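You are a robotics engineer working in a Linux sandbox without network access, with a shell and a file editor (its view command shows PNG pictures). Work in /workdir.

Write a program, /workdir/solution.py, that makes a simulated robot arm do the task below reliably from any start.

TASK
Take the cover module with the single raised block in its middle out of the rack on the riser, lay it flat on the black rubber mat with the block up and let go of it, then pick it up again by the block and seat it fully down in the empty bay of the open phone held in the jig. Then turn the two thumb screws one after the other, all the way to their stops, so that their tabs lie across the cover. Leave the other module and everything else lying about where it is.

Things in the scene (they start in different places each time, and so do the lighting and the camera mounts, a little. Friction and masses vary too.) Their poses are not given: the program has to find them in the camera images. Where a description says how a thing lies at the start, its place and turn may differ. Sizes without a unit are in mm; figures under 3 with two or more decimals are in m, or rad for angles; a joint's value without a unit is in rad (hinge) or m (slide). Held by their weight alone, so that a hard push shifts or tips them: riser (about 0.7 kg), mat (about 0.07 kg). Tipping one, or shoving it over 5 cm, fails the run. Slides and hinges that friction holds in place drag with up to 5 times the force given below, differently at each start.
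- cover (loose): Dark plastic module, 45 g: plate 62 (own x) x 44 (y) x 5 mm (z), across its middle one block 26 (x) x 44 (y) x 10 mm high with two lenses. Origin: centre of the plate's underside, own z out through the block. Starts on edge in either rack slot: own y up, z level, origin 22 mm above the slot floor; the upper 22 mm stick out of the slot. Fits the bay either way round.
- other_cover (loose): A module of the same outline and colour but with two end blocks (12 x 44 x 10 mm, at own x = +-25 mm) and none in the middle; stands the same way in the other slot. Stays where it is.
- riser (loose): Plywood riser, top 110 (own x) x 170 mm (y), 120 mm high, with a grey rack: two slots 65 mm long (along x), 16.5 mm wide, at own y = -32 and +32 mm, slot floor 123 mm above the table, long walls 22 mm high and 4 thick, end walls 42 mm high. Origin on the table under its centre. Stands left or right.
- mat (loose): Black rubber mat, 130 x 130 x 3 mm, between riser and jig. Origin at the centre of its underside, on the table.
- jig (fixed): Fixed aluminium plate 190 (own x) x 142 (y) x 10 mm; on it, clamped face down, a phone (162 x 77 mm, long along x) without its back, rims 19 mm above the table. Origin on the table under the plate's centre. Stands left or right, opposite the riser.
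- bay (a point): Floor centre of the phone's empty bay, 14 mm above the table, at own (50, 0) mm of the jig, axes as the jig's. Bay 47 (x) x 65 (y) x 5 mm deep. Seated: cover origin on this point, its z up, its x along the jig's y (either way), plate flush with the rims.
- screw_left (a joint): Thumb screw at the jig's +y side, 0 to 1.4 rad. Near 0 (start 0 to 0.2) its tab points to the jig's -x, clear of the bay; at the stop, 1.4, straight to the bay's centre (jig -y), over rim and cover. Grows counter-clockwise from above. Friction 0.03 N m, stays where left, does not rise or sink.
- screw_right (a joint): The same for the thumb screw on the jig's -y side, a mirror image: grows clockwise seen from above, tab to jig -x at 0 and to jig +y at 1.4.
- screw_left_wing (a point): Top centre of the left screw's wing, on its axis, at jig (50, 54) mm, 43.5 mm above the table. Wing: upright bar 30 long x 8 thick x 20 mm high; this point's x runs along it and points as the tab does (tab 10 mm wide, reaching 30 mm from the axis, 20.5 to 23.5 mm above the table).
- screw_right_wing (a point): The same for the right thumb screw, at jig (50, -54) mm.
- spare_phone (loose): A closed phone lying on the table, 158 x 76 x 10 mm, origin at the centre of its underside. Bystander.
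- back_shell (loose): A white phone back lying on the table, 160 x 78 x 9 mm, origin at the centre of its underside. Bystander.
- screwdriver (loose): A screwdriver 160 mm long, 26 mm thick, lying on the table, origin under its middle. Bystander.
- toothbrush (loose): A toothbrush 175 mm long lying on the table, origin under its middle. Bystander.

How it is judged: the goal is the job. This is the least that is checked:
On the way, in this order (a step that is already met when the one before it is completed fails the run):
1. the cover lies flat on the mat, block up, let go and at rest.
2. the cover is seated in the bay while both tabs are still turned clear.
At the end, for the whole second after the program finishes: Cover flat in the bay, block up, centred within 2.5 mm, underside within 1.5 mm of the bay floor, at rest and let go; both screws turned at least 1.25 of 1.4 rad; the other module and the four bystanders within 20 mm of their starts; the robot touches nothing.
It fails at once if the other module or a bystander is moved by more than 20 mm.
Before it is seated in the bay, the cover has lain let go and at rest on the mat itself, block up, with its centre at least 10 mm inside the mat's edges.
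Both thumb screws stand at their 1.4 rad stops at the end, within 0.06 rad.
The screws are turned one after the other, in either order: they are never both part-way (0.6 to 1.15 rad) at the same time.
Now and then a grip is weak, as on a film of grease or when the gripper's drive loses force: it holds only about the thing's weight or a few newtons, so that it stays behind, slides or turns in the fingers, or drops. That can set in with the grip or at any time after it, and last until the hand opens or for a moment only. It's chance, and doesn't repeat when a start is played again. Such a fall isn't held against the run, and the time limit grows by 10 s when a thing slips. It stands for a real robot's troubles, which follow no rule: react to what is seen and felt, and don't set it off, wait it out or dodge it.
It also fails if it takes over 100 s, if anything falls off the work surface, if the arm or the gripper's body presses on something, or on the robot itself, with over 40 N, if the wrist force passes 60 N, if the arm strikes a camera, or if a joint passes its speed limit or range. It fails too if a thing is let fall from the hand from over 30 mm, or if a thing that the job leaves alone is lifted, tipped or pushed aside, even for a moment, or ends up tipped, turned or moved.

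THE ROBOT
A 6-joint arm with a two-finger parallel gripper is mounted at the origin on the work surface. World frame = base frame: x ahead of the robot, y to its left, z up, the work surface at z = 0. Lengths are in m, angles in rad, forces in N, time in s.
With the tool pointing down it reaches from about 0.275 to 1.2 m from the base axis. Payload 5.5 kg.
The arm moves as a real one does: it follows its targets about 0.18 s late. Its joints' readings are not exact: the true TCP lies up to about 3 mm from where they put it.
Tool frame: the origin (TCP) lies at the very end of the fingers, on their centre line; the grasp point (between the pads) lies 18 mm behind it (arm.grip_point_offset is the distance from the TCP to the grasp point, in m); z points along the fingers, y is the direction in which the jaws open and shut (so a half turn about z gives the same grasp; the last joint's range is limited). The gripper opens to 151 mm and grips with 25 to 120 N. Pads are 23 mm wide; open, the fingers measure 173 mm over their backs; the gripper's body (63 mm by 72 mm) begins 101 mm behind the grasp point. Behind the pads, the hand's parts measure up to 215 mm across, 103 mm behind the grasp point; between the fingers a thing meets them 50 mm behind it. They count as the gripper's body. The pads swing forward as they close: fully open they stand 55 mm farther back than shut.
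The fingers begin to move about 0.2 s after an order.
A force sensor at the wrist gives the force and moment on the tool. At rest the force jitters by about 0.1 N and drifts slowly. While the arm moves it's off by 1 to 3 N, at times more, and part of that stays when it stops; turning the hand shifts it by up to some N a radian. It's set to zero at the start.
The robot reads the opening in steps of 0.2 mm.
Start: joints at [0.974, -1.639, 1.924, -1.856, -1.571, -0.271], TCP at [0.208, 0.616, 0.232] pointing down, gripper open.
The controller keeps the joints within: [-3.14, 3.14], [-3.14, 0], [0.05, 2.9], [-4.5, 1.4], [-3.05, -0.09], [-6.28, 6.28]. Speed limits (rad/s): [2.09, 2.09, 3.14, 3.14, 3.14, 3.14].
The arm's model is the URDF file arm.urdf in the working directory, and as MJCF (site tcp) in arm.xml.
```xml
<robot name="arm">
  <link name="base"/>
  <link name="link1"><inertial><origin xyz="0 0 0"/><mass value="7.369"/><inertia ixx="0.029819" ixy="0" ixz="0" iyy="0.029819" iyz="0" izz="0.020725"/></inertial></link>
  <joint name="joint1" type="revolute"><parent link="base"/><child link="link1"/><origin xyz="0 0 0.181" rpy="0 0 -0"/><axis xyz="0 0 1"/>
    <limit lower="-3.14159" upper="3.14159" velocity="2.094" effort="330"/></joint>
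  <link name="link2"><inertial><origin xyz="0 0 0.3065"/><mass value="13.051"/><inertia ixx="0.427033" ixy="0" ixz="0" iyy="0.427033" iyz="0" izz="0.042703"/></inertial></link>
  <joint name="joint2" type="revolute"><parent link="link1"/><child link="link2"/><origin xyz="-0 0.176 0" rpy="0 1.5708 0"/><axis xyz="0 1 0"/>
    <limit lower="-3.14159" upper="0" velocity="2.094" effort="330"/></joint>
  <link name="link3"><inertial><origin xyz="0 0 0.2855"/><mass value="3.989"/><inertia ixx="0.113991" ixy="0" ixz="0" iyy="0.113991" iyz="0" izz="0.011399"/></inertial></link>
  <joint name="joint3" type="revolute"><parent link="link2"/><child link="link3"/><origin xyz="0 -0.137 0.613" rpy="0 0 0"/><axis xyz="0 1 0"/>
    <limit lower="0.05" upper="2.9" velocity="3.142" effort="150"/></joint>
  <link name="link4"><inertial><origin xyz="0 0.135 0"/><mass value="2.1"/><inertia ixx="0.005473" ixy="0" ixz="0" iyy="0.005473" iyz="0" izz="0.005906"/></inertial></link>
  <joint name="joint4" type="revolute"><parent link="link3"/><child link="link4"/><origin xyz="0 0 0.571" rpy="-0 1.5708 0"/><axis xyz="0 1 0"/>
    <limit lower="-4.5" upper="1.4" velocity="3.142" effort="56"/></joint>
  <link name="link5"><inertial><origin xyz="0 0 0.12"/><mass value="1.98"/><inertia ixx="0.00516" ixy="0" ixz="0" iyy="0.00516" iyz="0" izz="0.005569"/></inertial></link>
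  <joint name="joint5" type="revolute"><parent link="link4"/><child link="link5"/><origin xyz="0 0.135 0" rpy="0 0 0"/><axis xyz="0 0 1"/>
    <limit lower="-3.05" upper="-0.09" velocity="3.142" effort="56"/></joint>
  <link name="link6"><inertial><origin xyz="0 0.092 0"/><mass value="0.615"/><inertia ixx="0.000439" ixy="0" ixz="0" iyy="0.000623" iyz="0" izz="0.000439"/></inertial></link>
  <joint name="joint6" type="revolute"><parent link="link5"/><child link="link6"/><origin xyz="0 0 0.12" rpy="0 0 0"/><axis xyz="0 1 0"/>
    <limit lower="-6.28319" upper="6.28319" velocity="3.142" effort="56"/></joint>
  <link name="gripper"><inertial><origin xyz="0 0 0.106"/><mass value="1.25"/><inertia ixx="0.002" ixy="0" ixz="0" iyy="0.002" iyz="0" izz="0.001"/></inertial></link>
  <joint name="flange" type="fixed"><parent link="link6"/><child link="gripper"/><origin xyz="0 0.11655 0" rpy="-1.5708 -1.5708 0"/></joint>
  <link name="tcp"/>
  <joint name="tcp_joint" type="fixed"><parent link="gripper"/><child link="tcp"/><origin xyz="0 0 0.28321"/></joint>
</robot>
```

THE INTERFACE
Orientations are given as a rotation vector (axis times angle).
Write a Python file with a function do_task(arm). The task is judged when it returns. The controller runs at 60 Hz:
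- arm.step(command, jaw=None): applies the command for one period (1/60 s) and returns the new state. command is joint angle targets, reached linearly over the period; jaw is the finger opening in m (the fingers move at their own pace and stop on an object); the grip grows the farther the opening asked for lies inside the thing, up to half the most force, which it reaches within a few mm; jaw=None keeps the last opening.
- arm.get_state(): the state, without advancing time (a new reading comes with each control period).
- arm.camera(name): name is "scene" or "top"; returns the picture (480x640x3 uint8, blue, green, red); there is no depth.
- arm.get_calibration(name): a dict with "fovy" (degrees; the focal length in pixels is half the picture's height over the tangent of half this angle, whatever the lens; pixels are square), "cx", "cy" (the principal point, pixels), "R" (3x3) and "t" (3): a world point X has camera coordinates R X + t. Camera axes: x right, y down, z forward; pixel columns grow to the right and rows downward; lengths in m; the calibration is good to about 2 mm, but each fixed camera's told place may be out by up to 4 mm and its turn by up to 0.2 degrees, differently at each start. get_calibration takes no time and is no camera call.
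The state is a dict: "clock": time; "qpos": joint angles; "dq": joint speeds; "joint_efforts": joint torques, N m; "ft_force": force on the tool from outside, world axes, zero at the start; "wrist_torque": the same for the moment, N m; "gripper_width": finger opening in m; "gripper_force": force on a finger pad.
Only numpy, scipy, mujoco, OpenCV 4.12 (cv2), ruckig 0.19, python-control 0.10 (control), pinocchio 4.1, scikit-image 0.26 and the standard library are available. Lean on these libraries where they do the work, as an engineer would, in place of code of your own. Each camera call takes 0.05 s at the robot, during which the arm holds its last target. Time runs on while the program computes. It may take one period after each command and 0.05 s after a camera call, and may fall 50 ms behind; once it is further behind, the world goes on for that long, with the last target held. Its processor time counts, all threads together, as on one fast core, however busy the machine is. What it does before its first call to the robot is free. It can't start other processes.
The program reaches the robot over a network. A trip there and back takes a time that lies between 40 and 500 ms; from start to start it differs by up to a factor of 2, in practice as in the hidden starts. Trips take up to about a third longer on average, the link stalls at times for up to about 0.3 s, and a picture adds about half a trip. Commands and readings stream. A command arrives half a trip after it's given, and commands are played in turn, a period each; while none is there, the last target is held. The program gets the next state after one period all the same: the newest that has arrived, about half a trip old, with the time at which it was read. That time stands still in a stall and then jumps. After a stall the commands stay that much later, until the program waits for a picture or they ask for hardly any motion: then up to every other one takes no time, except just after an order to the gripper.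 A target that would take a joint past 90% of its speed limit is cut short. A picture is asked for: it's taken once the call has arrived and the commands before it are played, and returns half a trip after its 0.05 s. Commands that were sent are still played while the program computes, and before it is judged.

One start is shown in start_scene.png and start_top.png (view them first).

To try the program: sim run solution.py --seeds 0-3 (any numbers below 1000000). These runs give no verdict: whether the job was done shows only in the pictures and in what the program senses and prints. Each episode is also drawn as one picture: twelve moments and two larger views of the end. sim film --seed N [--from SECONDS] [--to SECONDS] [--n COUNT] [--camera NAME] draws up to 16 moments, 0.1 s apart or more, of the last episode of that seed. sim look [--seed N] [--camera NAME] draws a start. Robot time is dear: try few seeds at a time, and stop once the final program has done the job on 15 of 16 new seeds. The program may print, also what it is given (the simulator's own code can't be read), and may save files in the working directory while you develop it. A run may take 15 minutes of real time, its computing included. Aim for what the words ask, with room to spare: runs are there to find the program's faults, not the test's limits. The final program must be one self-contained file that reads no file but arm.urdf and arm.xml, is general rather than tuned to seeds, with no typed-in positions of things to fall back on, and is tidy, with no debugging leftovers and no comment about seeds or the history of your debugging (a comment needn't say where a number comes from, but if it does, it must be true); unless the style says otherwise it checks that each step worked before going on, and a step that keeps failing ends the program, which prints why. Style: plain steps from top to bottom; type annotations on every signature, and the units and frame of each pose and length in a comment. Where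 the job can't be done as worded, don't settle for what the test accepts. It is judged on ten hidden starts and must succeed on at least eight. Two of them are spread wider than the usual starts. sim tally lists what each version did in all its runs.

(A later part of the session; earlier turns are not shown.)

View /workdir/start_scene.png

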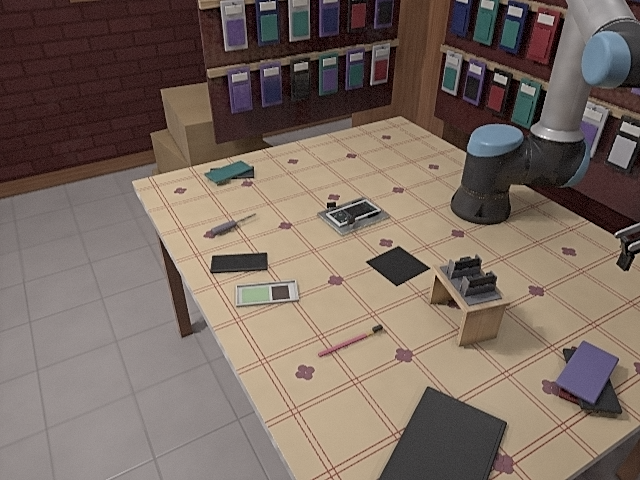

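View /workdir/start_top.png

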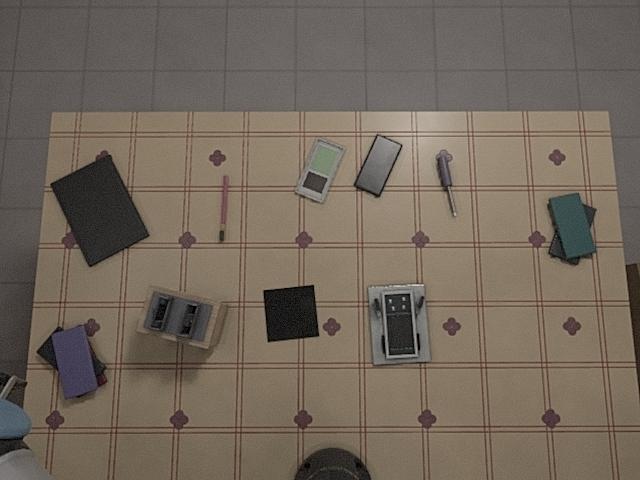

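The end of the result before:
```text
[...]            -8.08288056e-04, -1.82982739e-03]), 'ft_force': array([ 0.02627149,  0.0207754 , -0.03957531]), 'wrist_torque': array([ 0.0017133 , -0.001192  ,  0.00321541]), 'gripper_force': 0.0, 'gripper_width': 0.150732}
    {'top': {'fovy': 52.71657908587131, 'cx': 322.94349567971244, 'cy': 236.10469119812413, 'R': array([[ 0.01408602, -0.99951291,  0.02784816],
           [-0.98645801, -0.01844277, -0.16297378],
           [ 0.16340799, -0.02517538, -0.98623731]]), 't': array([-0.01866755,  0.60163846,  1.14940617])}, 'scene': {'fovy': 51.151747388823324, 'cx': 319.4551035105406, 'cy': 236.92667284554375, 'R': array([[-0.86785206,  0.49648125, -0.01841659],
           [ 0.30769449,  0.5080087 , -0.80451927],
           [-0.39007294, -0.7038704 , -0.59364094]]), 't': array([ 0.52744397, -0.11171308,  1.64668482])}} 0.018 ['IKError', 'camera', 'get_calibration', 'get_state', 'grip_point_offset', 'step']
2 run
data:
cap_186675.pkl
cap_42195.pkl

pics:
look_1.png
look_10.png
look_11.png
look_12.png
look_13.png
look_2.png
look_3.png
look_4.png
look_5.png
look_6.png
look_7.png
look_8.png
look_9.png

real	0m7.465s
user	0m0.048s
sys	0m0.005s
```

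```bash
cd /workdir; mv data/cap_42195.pkl data/s0.pkl; mv data/cap_186675.pkl data/s1.pkl; cat > dev/cap.py <<'E'
import numpy as np, pickle
def do_task(arm):
    d={'cal':{n:arm.get_calibration(n) for n in('top','scene')},'top':[],'scene':[]}
    for i in range(3):
        for n in('top','scene'):
            d[n].append(arm.camera(n))
    f=f'data/cap_{int(abs(d["cal"]["top"]["t"][0])*1e8)}.pkl'
    pickle.dump(d,open(f,'wb')); print('FILE',f,arm.get_state()['clock'])
E
sim run dev/cap.py --seeds 2-19 > dev/cap.log; awk '/^seed/{s=$2; sub(":","",s)} /FILE/{print "mv "$2" data/s"s".pkl"; print $3 > "/dev/stderr"}' dev/cap.log | sh; ls data
cat > dev/zoom.py <<'E'
import pickle,cv2,numpy as np,sys
def load(s):
    d=pickle.load(open(f'/workdir/data/s{s}.pkl','rb')); return d
def rect(img,c,z,x0,x1,y0,y1,res):
    f=240/np.tan(np.radians(c['fovy'])/2)
    X,Y=np.meshgrid(np.arange(x1,x0,-res),np.arange(y1,y0,-res),indexing='ij')
    P=np.stack([X,Y,X*0+z],-1)@c['R'].T+c['t']
    return cv2.remap(img,(f*P[...,0]/P[...,2]+c['cx']).astype('f4'),(f*P[...,1]/P[...,2]+c['cy']).astype('f4'),cv2.INTER_CUBIC)
if __name__=='__main__':
    out=[]
    for s in range(20):
        d=load(s); im=np.mean(d['top'],0).astype('f4')
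        out.append(rect(im,d['cal']['top'],0,0.25,0.85,-0.55,0.55,0.0022))
    cv2.imwrite('/workdir/dev/z.png',np.vstack([np.hstack(out[i:i+4]) for i in range(0,20,4)])*1.2)
E
python dev/zoom.py
```

View /workdir/dev/z.png

```text
s0.pkl
s1.pkl
s10.pkl
s11.pkl
s12.pkl
s13.pkl
s14.pkl
s15.pkl
s16.pkl
s17.pkl
s18.pkl
s19.pkl
s2.pkl
s3.pkl
s4.pkl
s5.pkl
s6.pkl
s7.pkl
s8.pkl
s9.pkl
1.3417
0.9583
1.2083
1.3917
1.4667
1.2083
1.3417
0.9
1.1833
1.4917
1.0833
1.1083
0.9333
1.025
1.4917
0.9667
1.1083
1.2
[ WARN:0@0.853] global loadsave.cpp:1063 imwrite_ Unsupported depth image for selected encoder is fallbacked to CV_8U.
```

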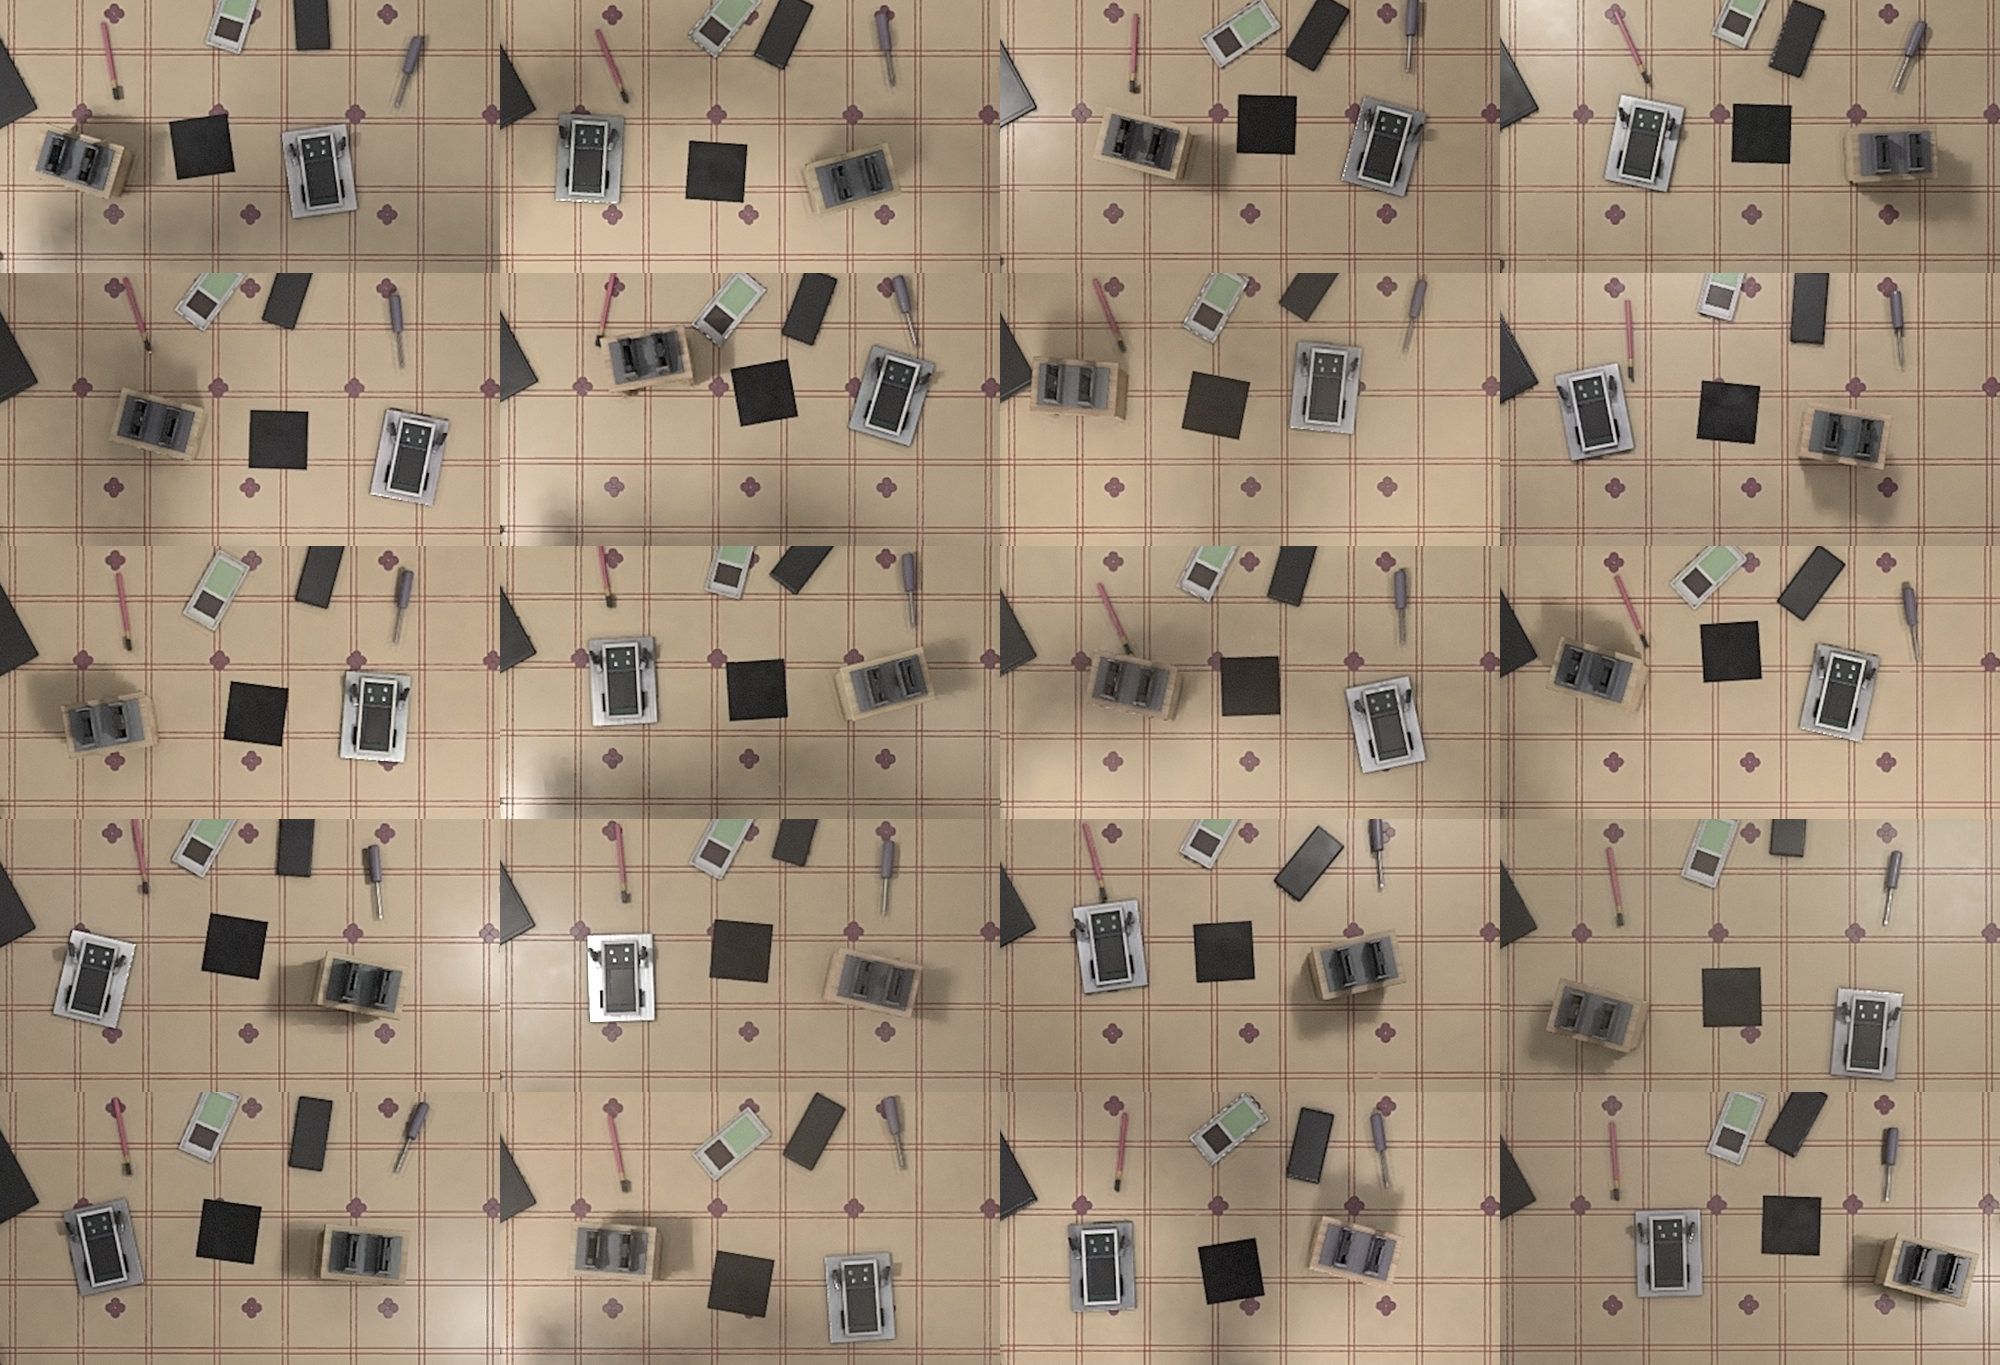

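```bash
cd /workdir; cat > dev/z2.py <<'E'
import sys; sys.path.insert(0,'/workdir/dev')
from zoom import *
def proj(c,P):
    f=240/np.tan(np.radians(c['fovy'])/2); Q=P@c['R'].T+c['t']; return f*Q[...,:2]/Q[...,2:]+[c['cx'],c['cy']]
out=[];out2=[]
for s in range(20):
    d=load(s); im=np.mean(d['top'],0).astype('f4')
    r=cv2.GaussianBlur(rect(im,d['cal']['top'],0.123,0.25,0.85,-0.55,0.55,0.002),(0,0),1.2)
    g=((r[...,2]-r[...,0])/(r[...,2]+r[...,0]+1)<0.07).astype('u1')
    g=cv2.morphologyEx(g,cv2.MORPH_CLOSE,np.ones((5,5)))
    best=None
    for c in cv2.findContours(g,cv2.RETR_EXTERNAL,cv2.CHAIN_APPROX_NONE)[0]:
        (u,v),wh,a=cv2.minAreaRect(c); wh=np.sort(wh)*2
        e=abs(wh[0]-90)+abs(wh[1]-135)
        if v>90 and (best is None or e<best[0]): best=(e,0.85-v*.002,0.55-u*.002,wh)
    print(s,best)
    P=np.array([best[1],best[2],0.14])
    t=[]
    for n in('top','scene'):
        u,v=proj(d['cal'][n],P).astype(int); im=np.mean(d[n],0)
        t.append(cv2.resize(255*(im[v-28:v+28,u-40:u+40]/255)**.7,None,fx=6,fy=6,interpolation=cv2.INTER_CUBIC))
    out.append(np.hstack(t))
cv2.imwrite('dev/z.png',np.vstack([np.hstack(out[i:i+2]) for i in range(0,10,2)]).clip(0,255).astype('u1'))
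cv2.imwrite('dev/z2.png',np.vstack([np.hstack(out[i:i+2]) for i in range(10,20,2)]).clip(0,255).astype('u1'))
E
python dev/z2.py
```

View /workdir/dev/z.png

View /workdir/dev/z2.png

```text
0 (np.float64(10.391410827636719), 0.4882018432617187, 0.3476661224365235, array([ 83.29012299, 138.68153381]))
1 (np.float64(11.419334411621094), 0.45178216552734374, -0.202615966796875, array([ 79.11553192, 135.53486633]))
2 (np.float64(14.493927001953125), 0.5244494323730469, 0.21771905517578127, array([ 76.76097107, 133.74510193]))
3 (np.float64(10.746360778808594), 0.5058099365234374, -0.288009033203125, array([ 80.67049408, 136.41685486]))
4 (np.float64(11.450347900390625), 0.5094358520507812, 0.18619030761718752, array([ 78.73483276, 134.81481934]))
5 (np.float64(7.9364776611328125), 0.6414324188232422, 0.20740545654296877, array([ 82.19949341, 135.13597107]))
6 (np.float64(10.962722778320312), 0.5811876220703125, 0.3511575927734375, array([ 79.26609802, 135.2288208 ]))
7 (np.float64(11.224456787109375), 0.4824053955078125, -0.18956756591796875, array([ 78.91151428, 135.13597107]))
8 (np.float64(10.895637512207031), 0.4517838134765625, 0.28729727172851566, array([ 81.54189301, 137.43753052]))
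9 (np.float64(12.752601623535156), 0.5355621643066406, -0.27353637695312494, array([ 77.56955719, 134.67784119]))
10 (np.float64(14.969062805175781), 0.5321919250488281, 0.2364273681640625, array([ 76.89928436, 133.13165283]))
11 (np.float64(10.687896728515625), 0.5554750366210937, 0.31163627624511725, array([ 79.49188232, 134.82022095]))
12 (np.float64(10.993110656738281), 0.4781875610351562, -0.22419763183593744, array([ 79.61917877, 135.61228943]))
13 (np.float64(14.195838928222656), 0.4848187561035156, -0.2464910888671875, array([ 77.6476059 , 133.15655518]))
14 (np.float64(11.618843078613281), 0.5222000122070312, -0.2143999633789062, array([ 81.78276825, 138.40161133]))
15 (np.float64(11.299018859863281), 0.41968249511718747, 0.31000891113281254, array([ 79.19416046, 134.50682068]))
16 (np.float64(10.755523681640625), 0.4834404602050781, -0.22863507080078127, array([ 80.89527893, 136.65080261]))
17 (np.float64(11.448616027832031), 0.49162353515624996, 0.2791058959960938, array([ 79.4575882 , 135.90620422]))
18 (np.float64(9.848236083984375), 0.4925589904785156, -0.2112088623046875, array([ 81.27282715, 136.12106323]))
19 (np.float64(11.0416259765625), 0.4572323608398437, -0.361128662109375, array([ 80.77723694, 136.81886292]))
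```

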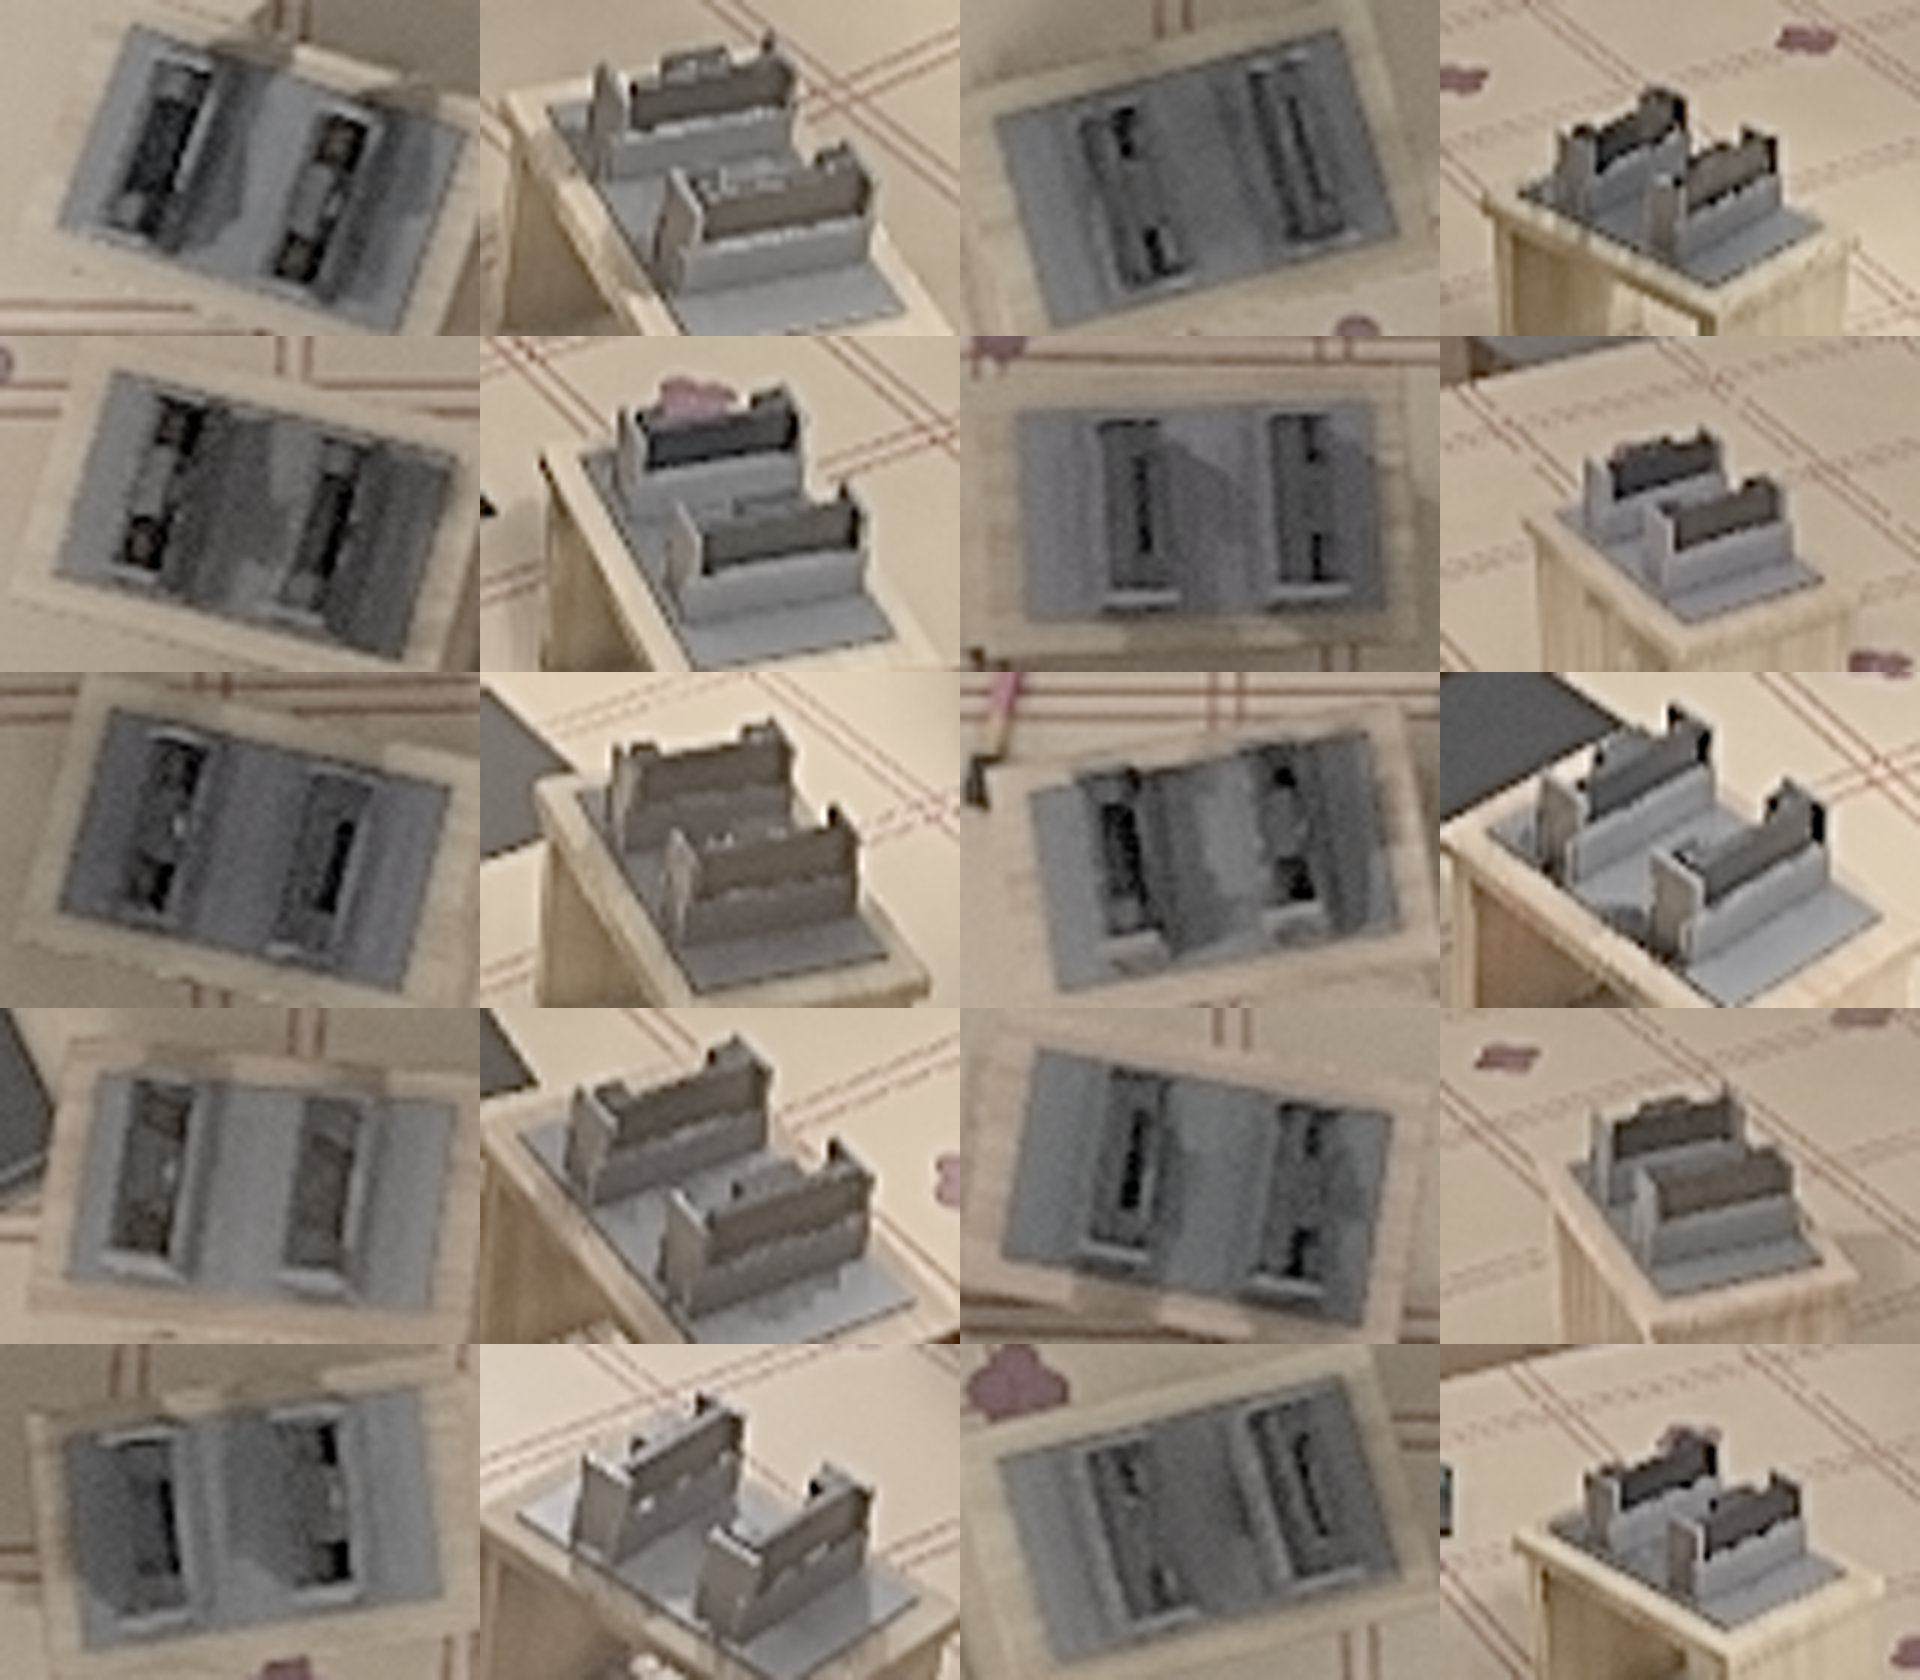

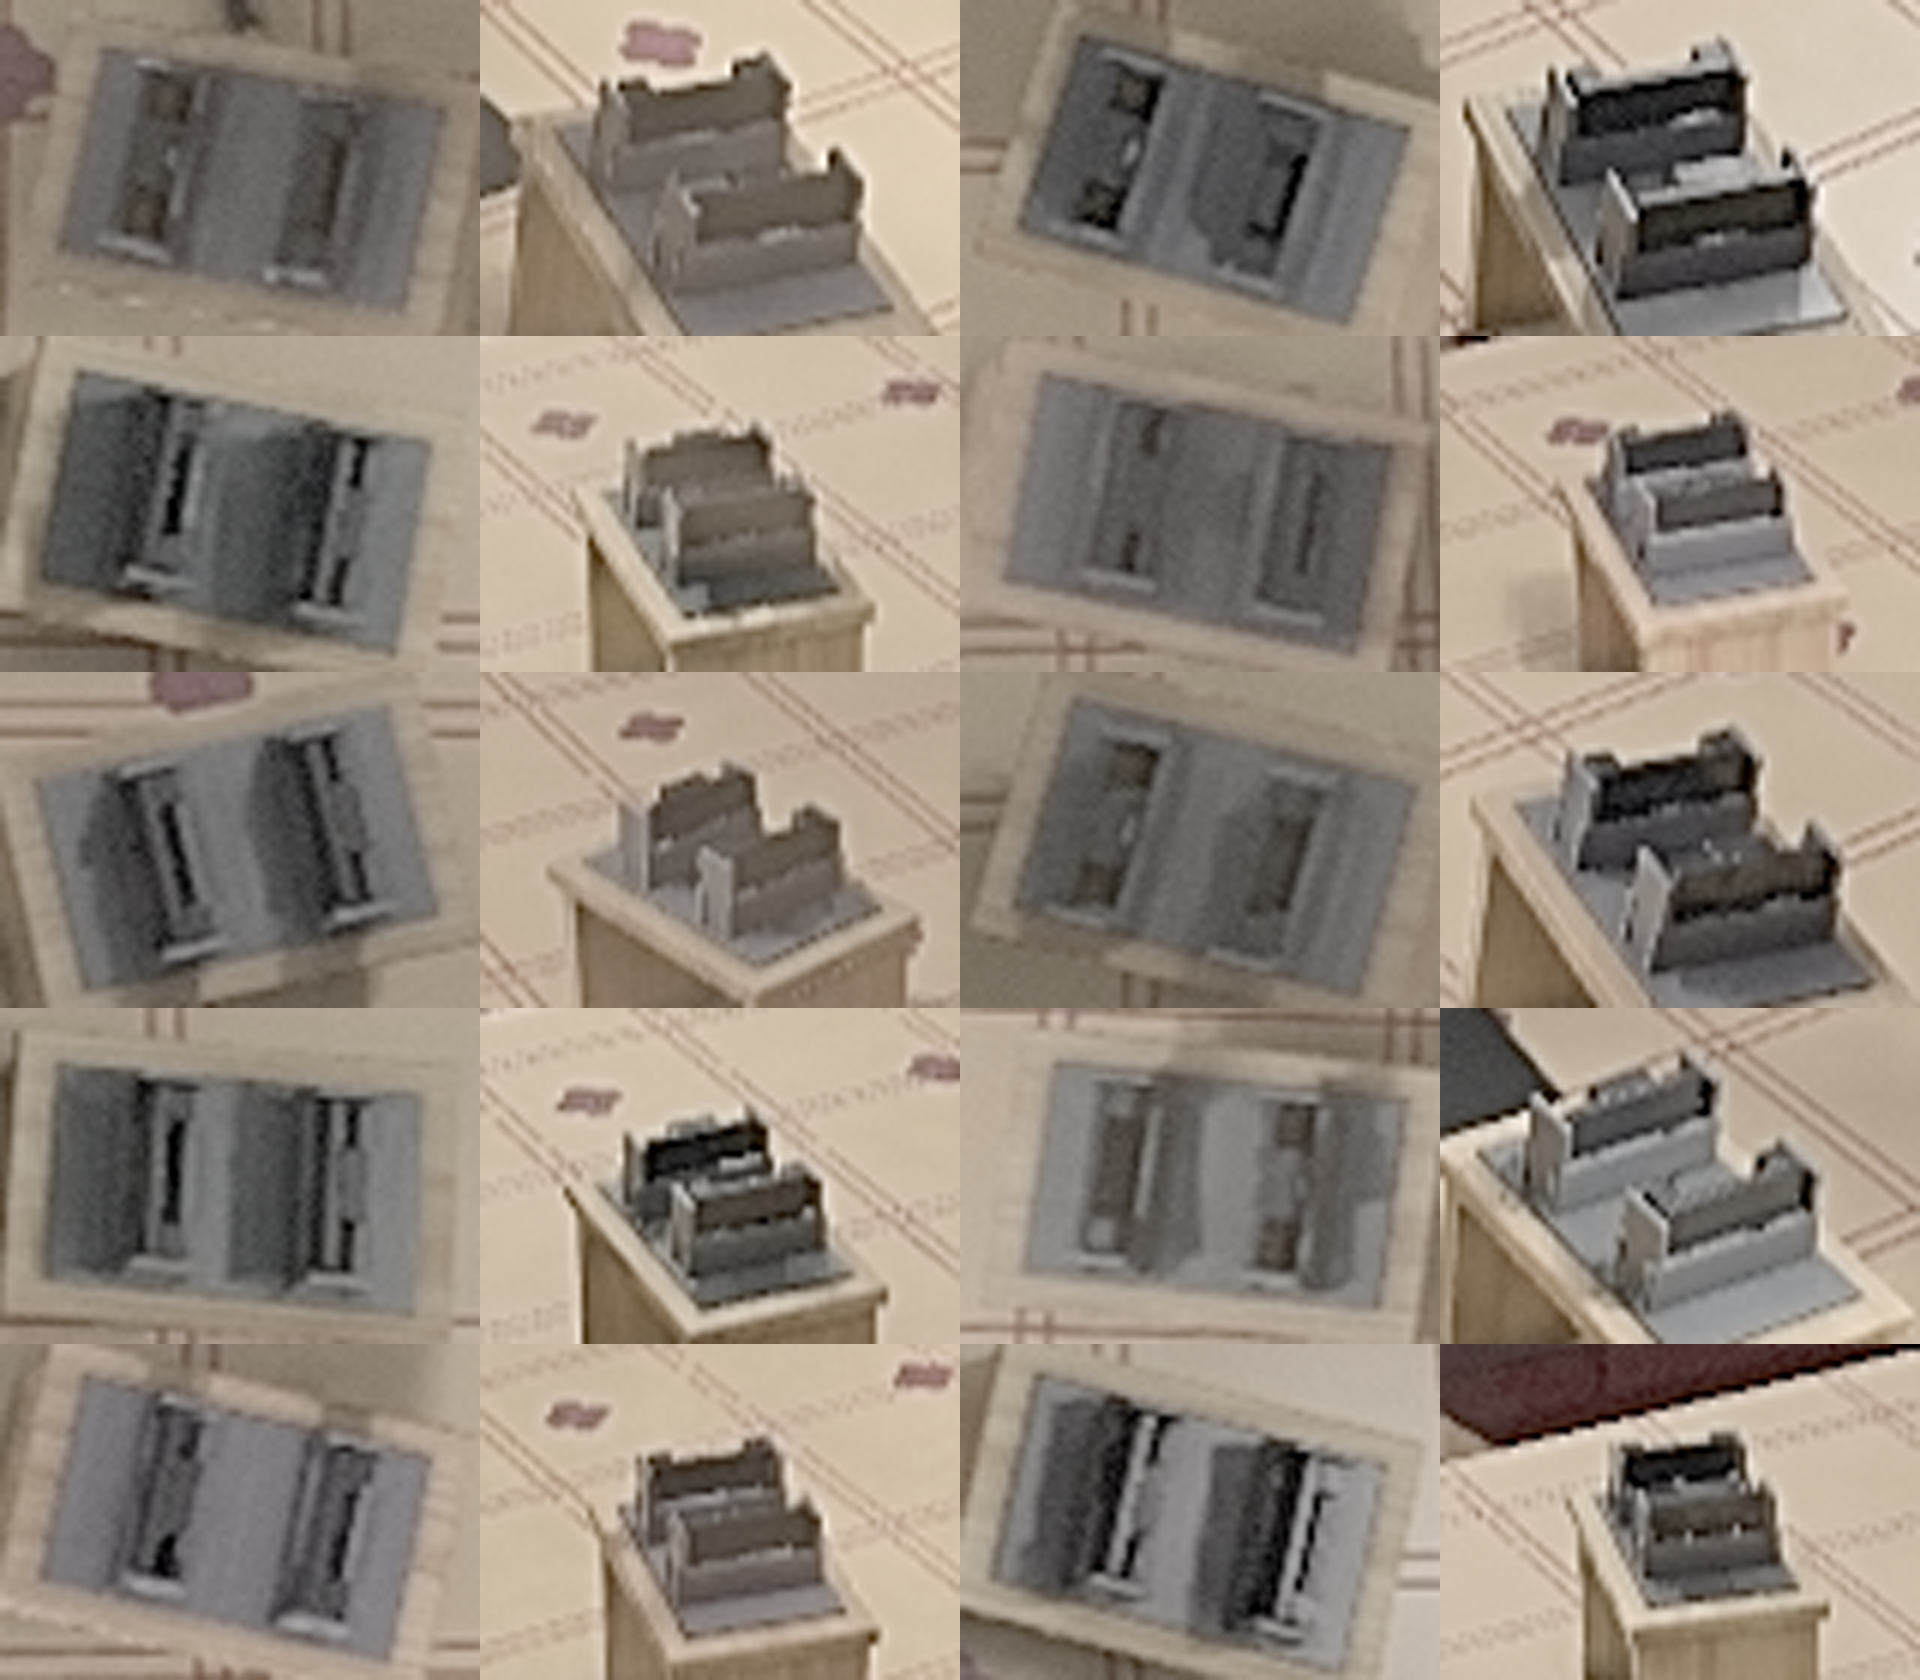

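```bash
cd /workdir; cat > dev/z3.py <<'E'
import sys; sys.path.insert(0,'/workdir/dev')
from zoom import *
def proj(c,P):
    f=240/np.tan(np.radians(c['fovy'])/2); Q=P@c['R'].T+c['t']; return f*Q[...,:2]/Q[...,2:]+[c['cx'],c['cy']]
def blobs(im,cal,z,kind):
    r=cv2.GaussianBlur(rect(im,cal,z,0.25,0.85,-0.55,0.55,0.002),(0,0),1.2)
    g=((r[...,2]-r[...,0])/(r[...,2]+r[...,0]+1)<0.07).astype('u1')
    g=cv2.morphologyEx(g,cv2.MORPH_CLOSE,np.ones((5,5)));g=cv2.morphologyEx(g,cv2.MORPH_OPEN,np.ones((9,9)))
    best=None
    for c in cv2.findContours(g,cv2.RETR_EXTERNAL,cv2.CHAIN_APPROX_NONE)[0]:
        (u,v),wh,a=cv2.minAreaRect(c); 
        if a>45: a-=90; wh=wh[::-1]
        e=abs(wh[1]*2-kind[0])+abs(wh[0]*2-kind[1])
        if (best is None or e<best[0]): best=(e,0.85-v*.002,0.55-u*.002,-np.radians(a))
    return best
outs=[]
for z,kind in ((0.019,(190,142)),(0.123,(79,135))):
  acc=[]
  for s in range(20):
    d=load(s); im=np.mean(d['top'],0).astype('f4'); c=d['cal']['top']
    e,x,y,a=blobs(im,c,z,kind)
    X,Y=np.meshgrid(np.arange(.11,-.11,-.0005),np.arange(.1,-.1,-.0005),indexing='ij')
    P=np.stack([x+X*np.cos(a)-Y*np.sin(a),y+X*np.sin(a)+Y*np.cos(a),X*0+z],-1)
    uv=proj(c,P).astype('f4'); w=cv2.remap(im,uv[...,0],uv[...,1],cv2.INTER_CUBIC)
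    acc.append(w); print(s,round(e,1),end='; ')
  m=np.mean(acc,0)
  for it in range(3):
    new=[]
    for w in acc:
        M=np.eye(2,3,dtype='f4'); _,M=cv2.findTransformECC(m.mean(2),w.mean(2),M,cv2.MOTION_EUCLIDEAN)
        new.append(cv2.warpAffine(w,M,w.shape[1::-1],flags=cv2.INTER_CUBIC|cv2.WARP_INVERSE_MAP,borderMode=1))
    m=np.mean(new,0)
  outs.append(cv2.resize(m,None,fx=2,fy=2,interpolation=cv2.INTER_CUBIC))
cv2.imwrite('dev/z.png',(np.hstack(outs)*1.3).clip(0,255).astype('u1'))
E
python dev/z3.py
```

View /workdir/dev/z.png

```text
0 2.7; 1 4.4; 2 5.1; 3 1.7; 4 5.4; 5 4.2; 6 6.9; 7 2.3; 8 1.7; 9 5.9; 10 3.1; 11 8.2; 12 1.6; 13 4.8; 14 1.5; 15 4.4; 16 5.3; 17 2.9; 18 6.0; 19 5.6; 0 7.8; 1 0.6; 2 4.0; 3 2.4; 4 0.5; 5 2.5; 6 2.2; 7 0.3; 8 5.0; 9 2.2; 10 78.7; 11 0.8; 12 1.2; 13 3.9; 14 6.2; 15 2.5; 16 2.9; 17 38.2; 18 3.4; 19 3.0; 
Traceback (most recent call last):
  File "/workdir/dev/z3.py", line 30, in <module>
    M=np.eye(2,3,dtype='f4'); _,M=cv2.findTransformECC(m.mean(2),w.mean(2),M,cv2.MOTION_EUCLIDEAN)
                                  ~~~~~~~~~~~~~~~~~~~~^^^^^^^^^^^^^^^^^^^^^^^^^^^^^^^^^^^^^^^^^^^^
cv2.error: OpenCV(4.12.0) /io/opencv/modules/video/src/ecc.cpp:589: error: (-7:Iterations do not converge) The algorithm stopped before its convergence. The correlation is going to be minimized. Images may be uncorrelated or non-overlapped in function 'findTransformECC'
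```

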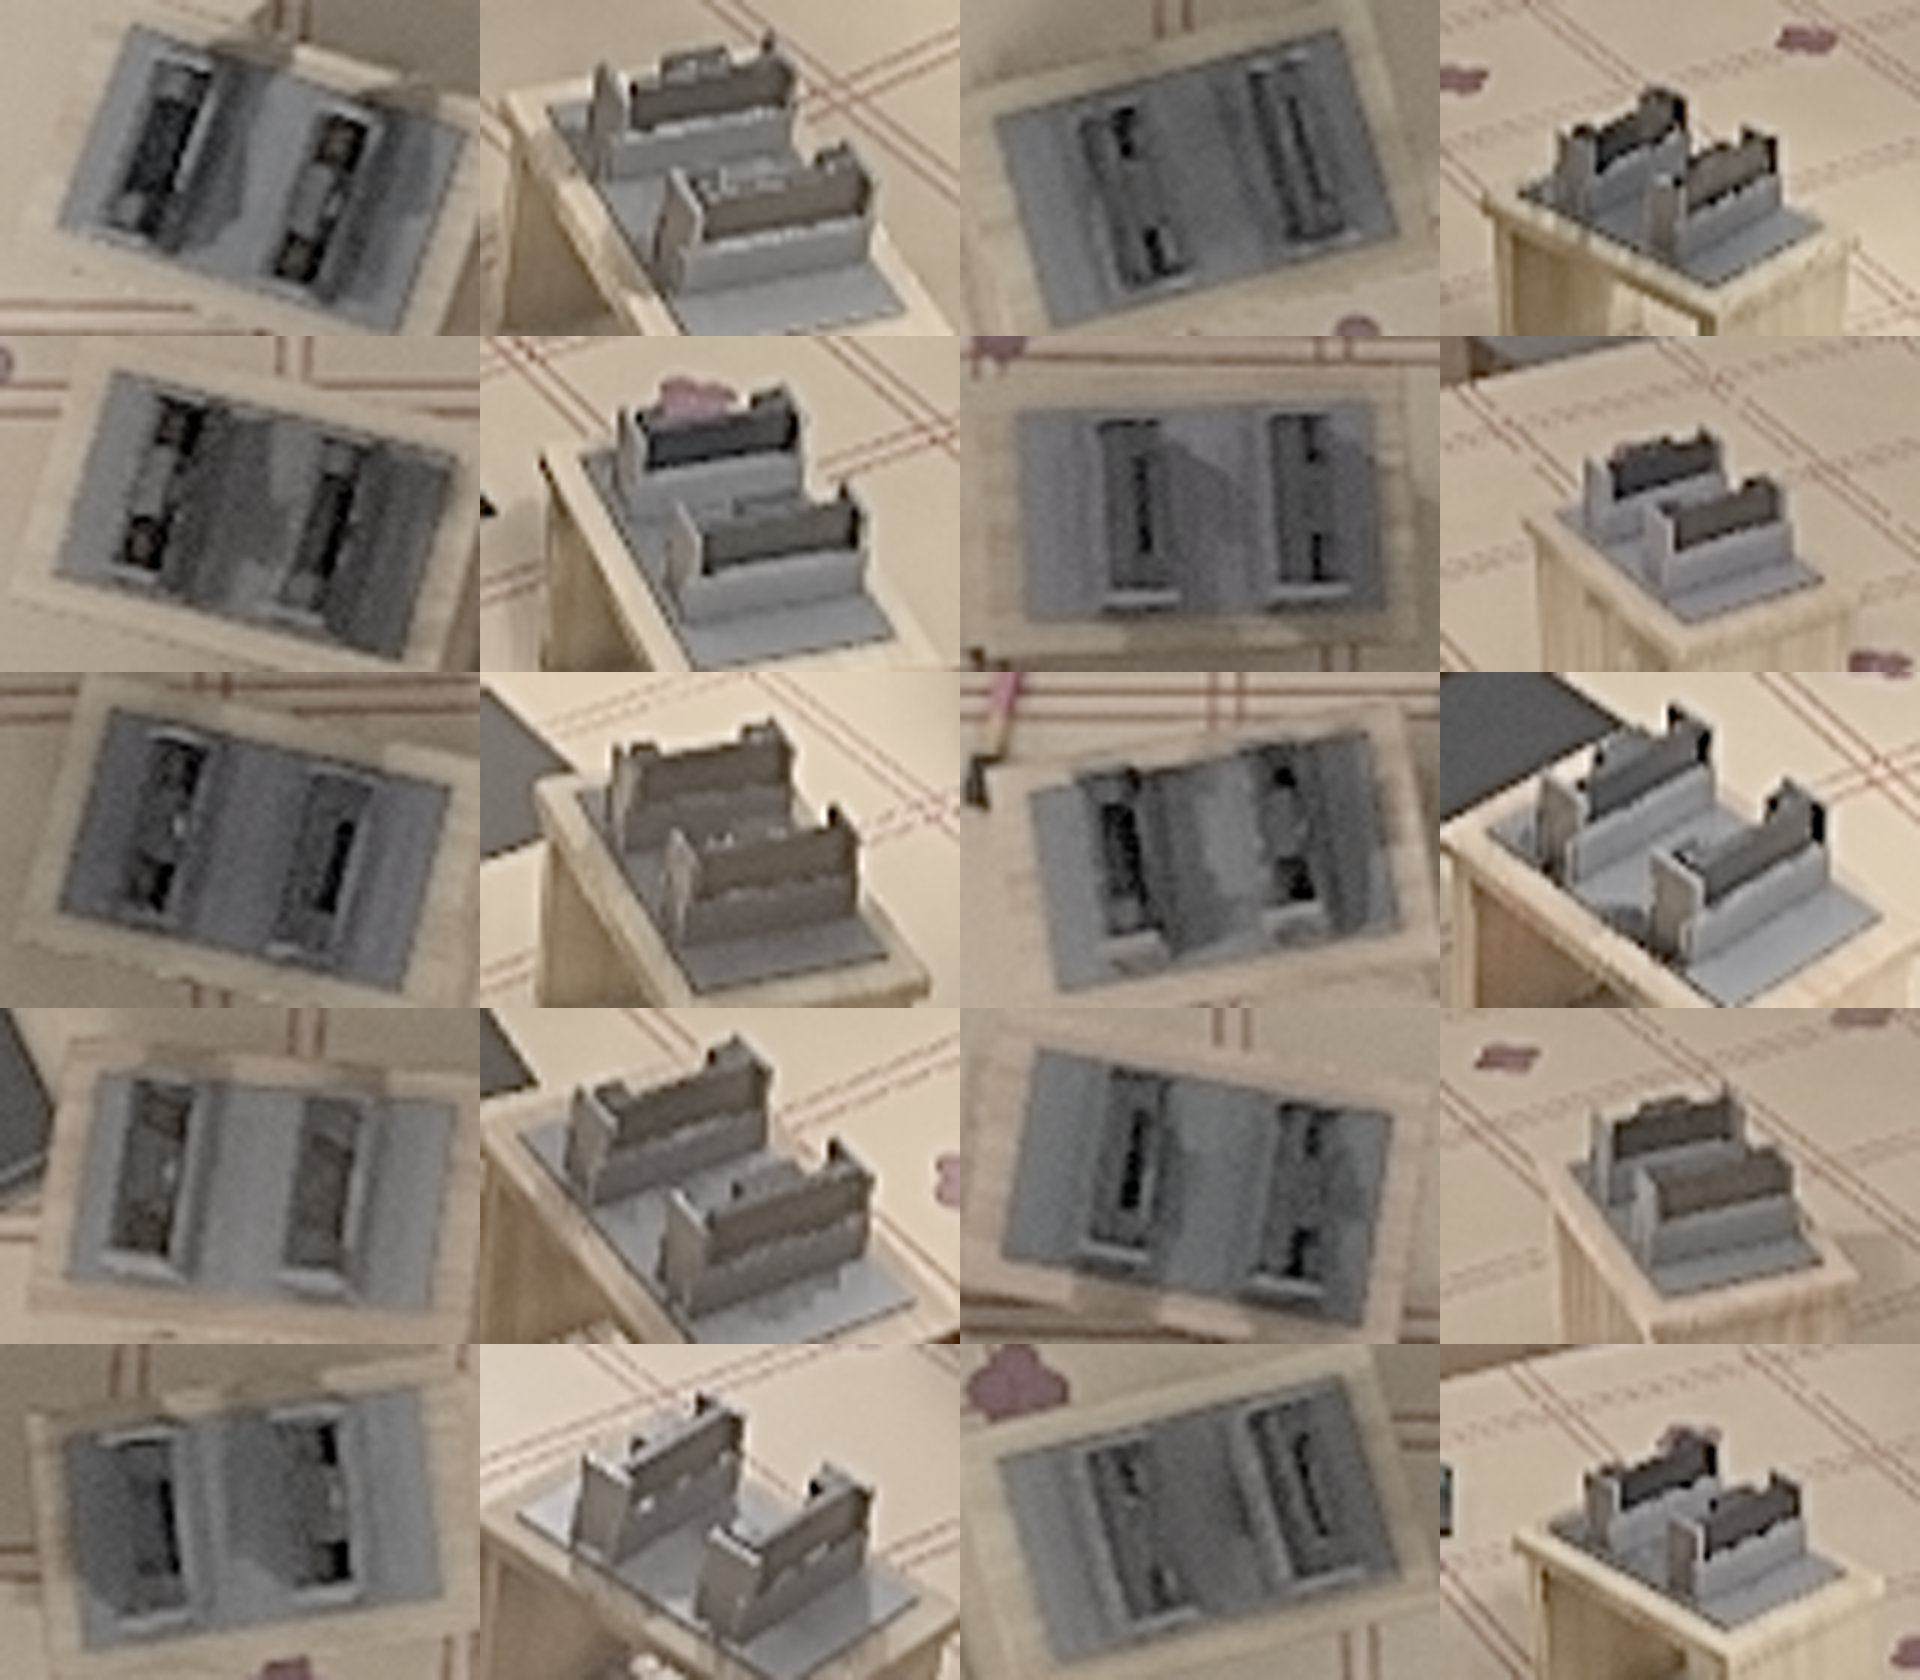

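```bash
cd /workdir; sed -i 's/    acc.append(w); print/    acc+=[w] if e<10 else []; print/; s/for it in range(3)/for it in range(3 if z<.1 else 0)/' dev/z3.py; python dev/z3.py >/dev/null
```

View /workdir/dev/z.png

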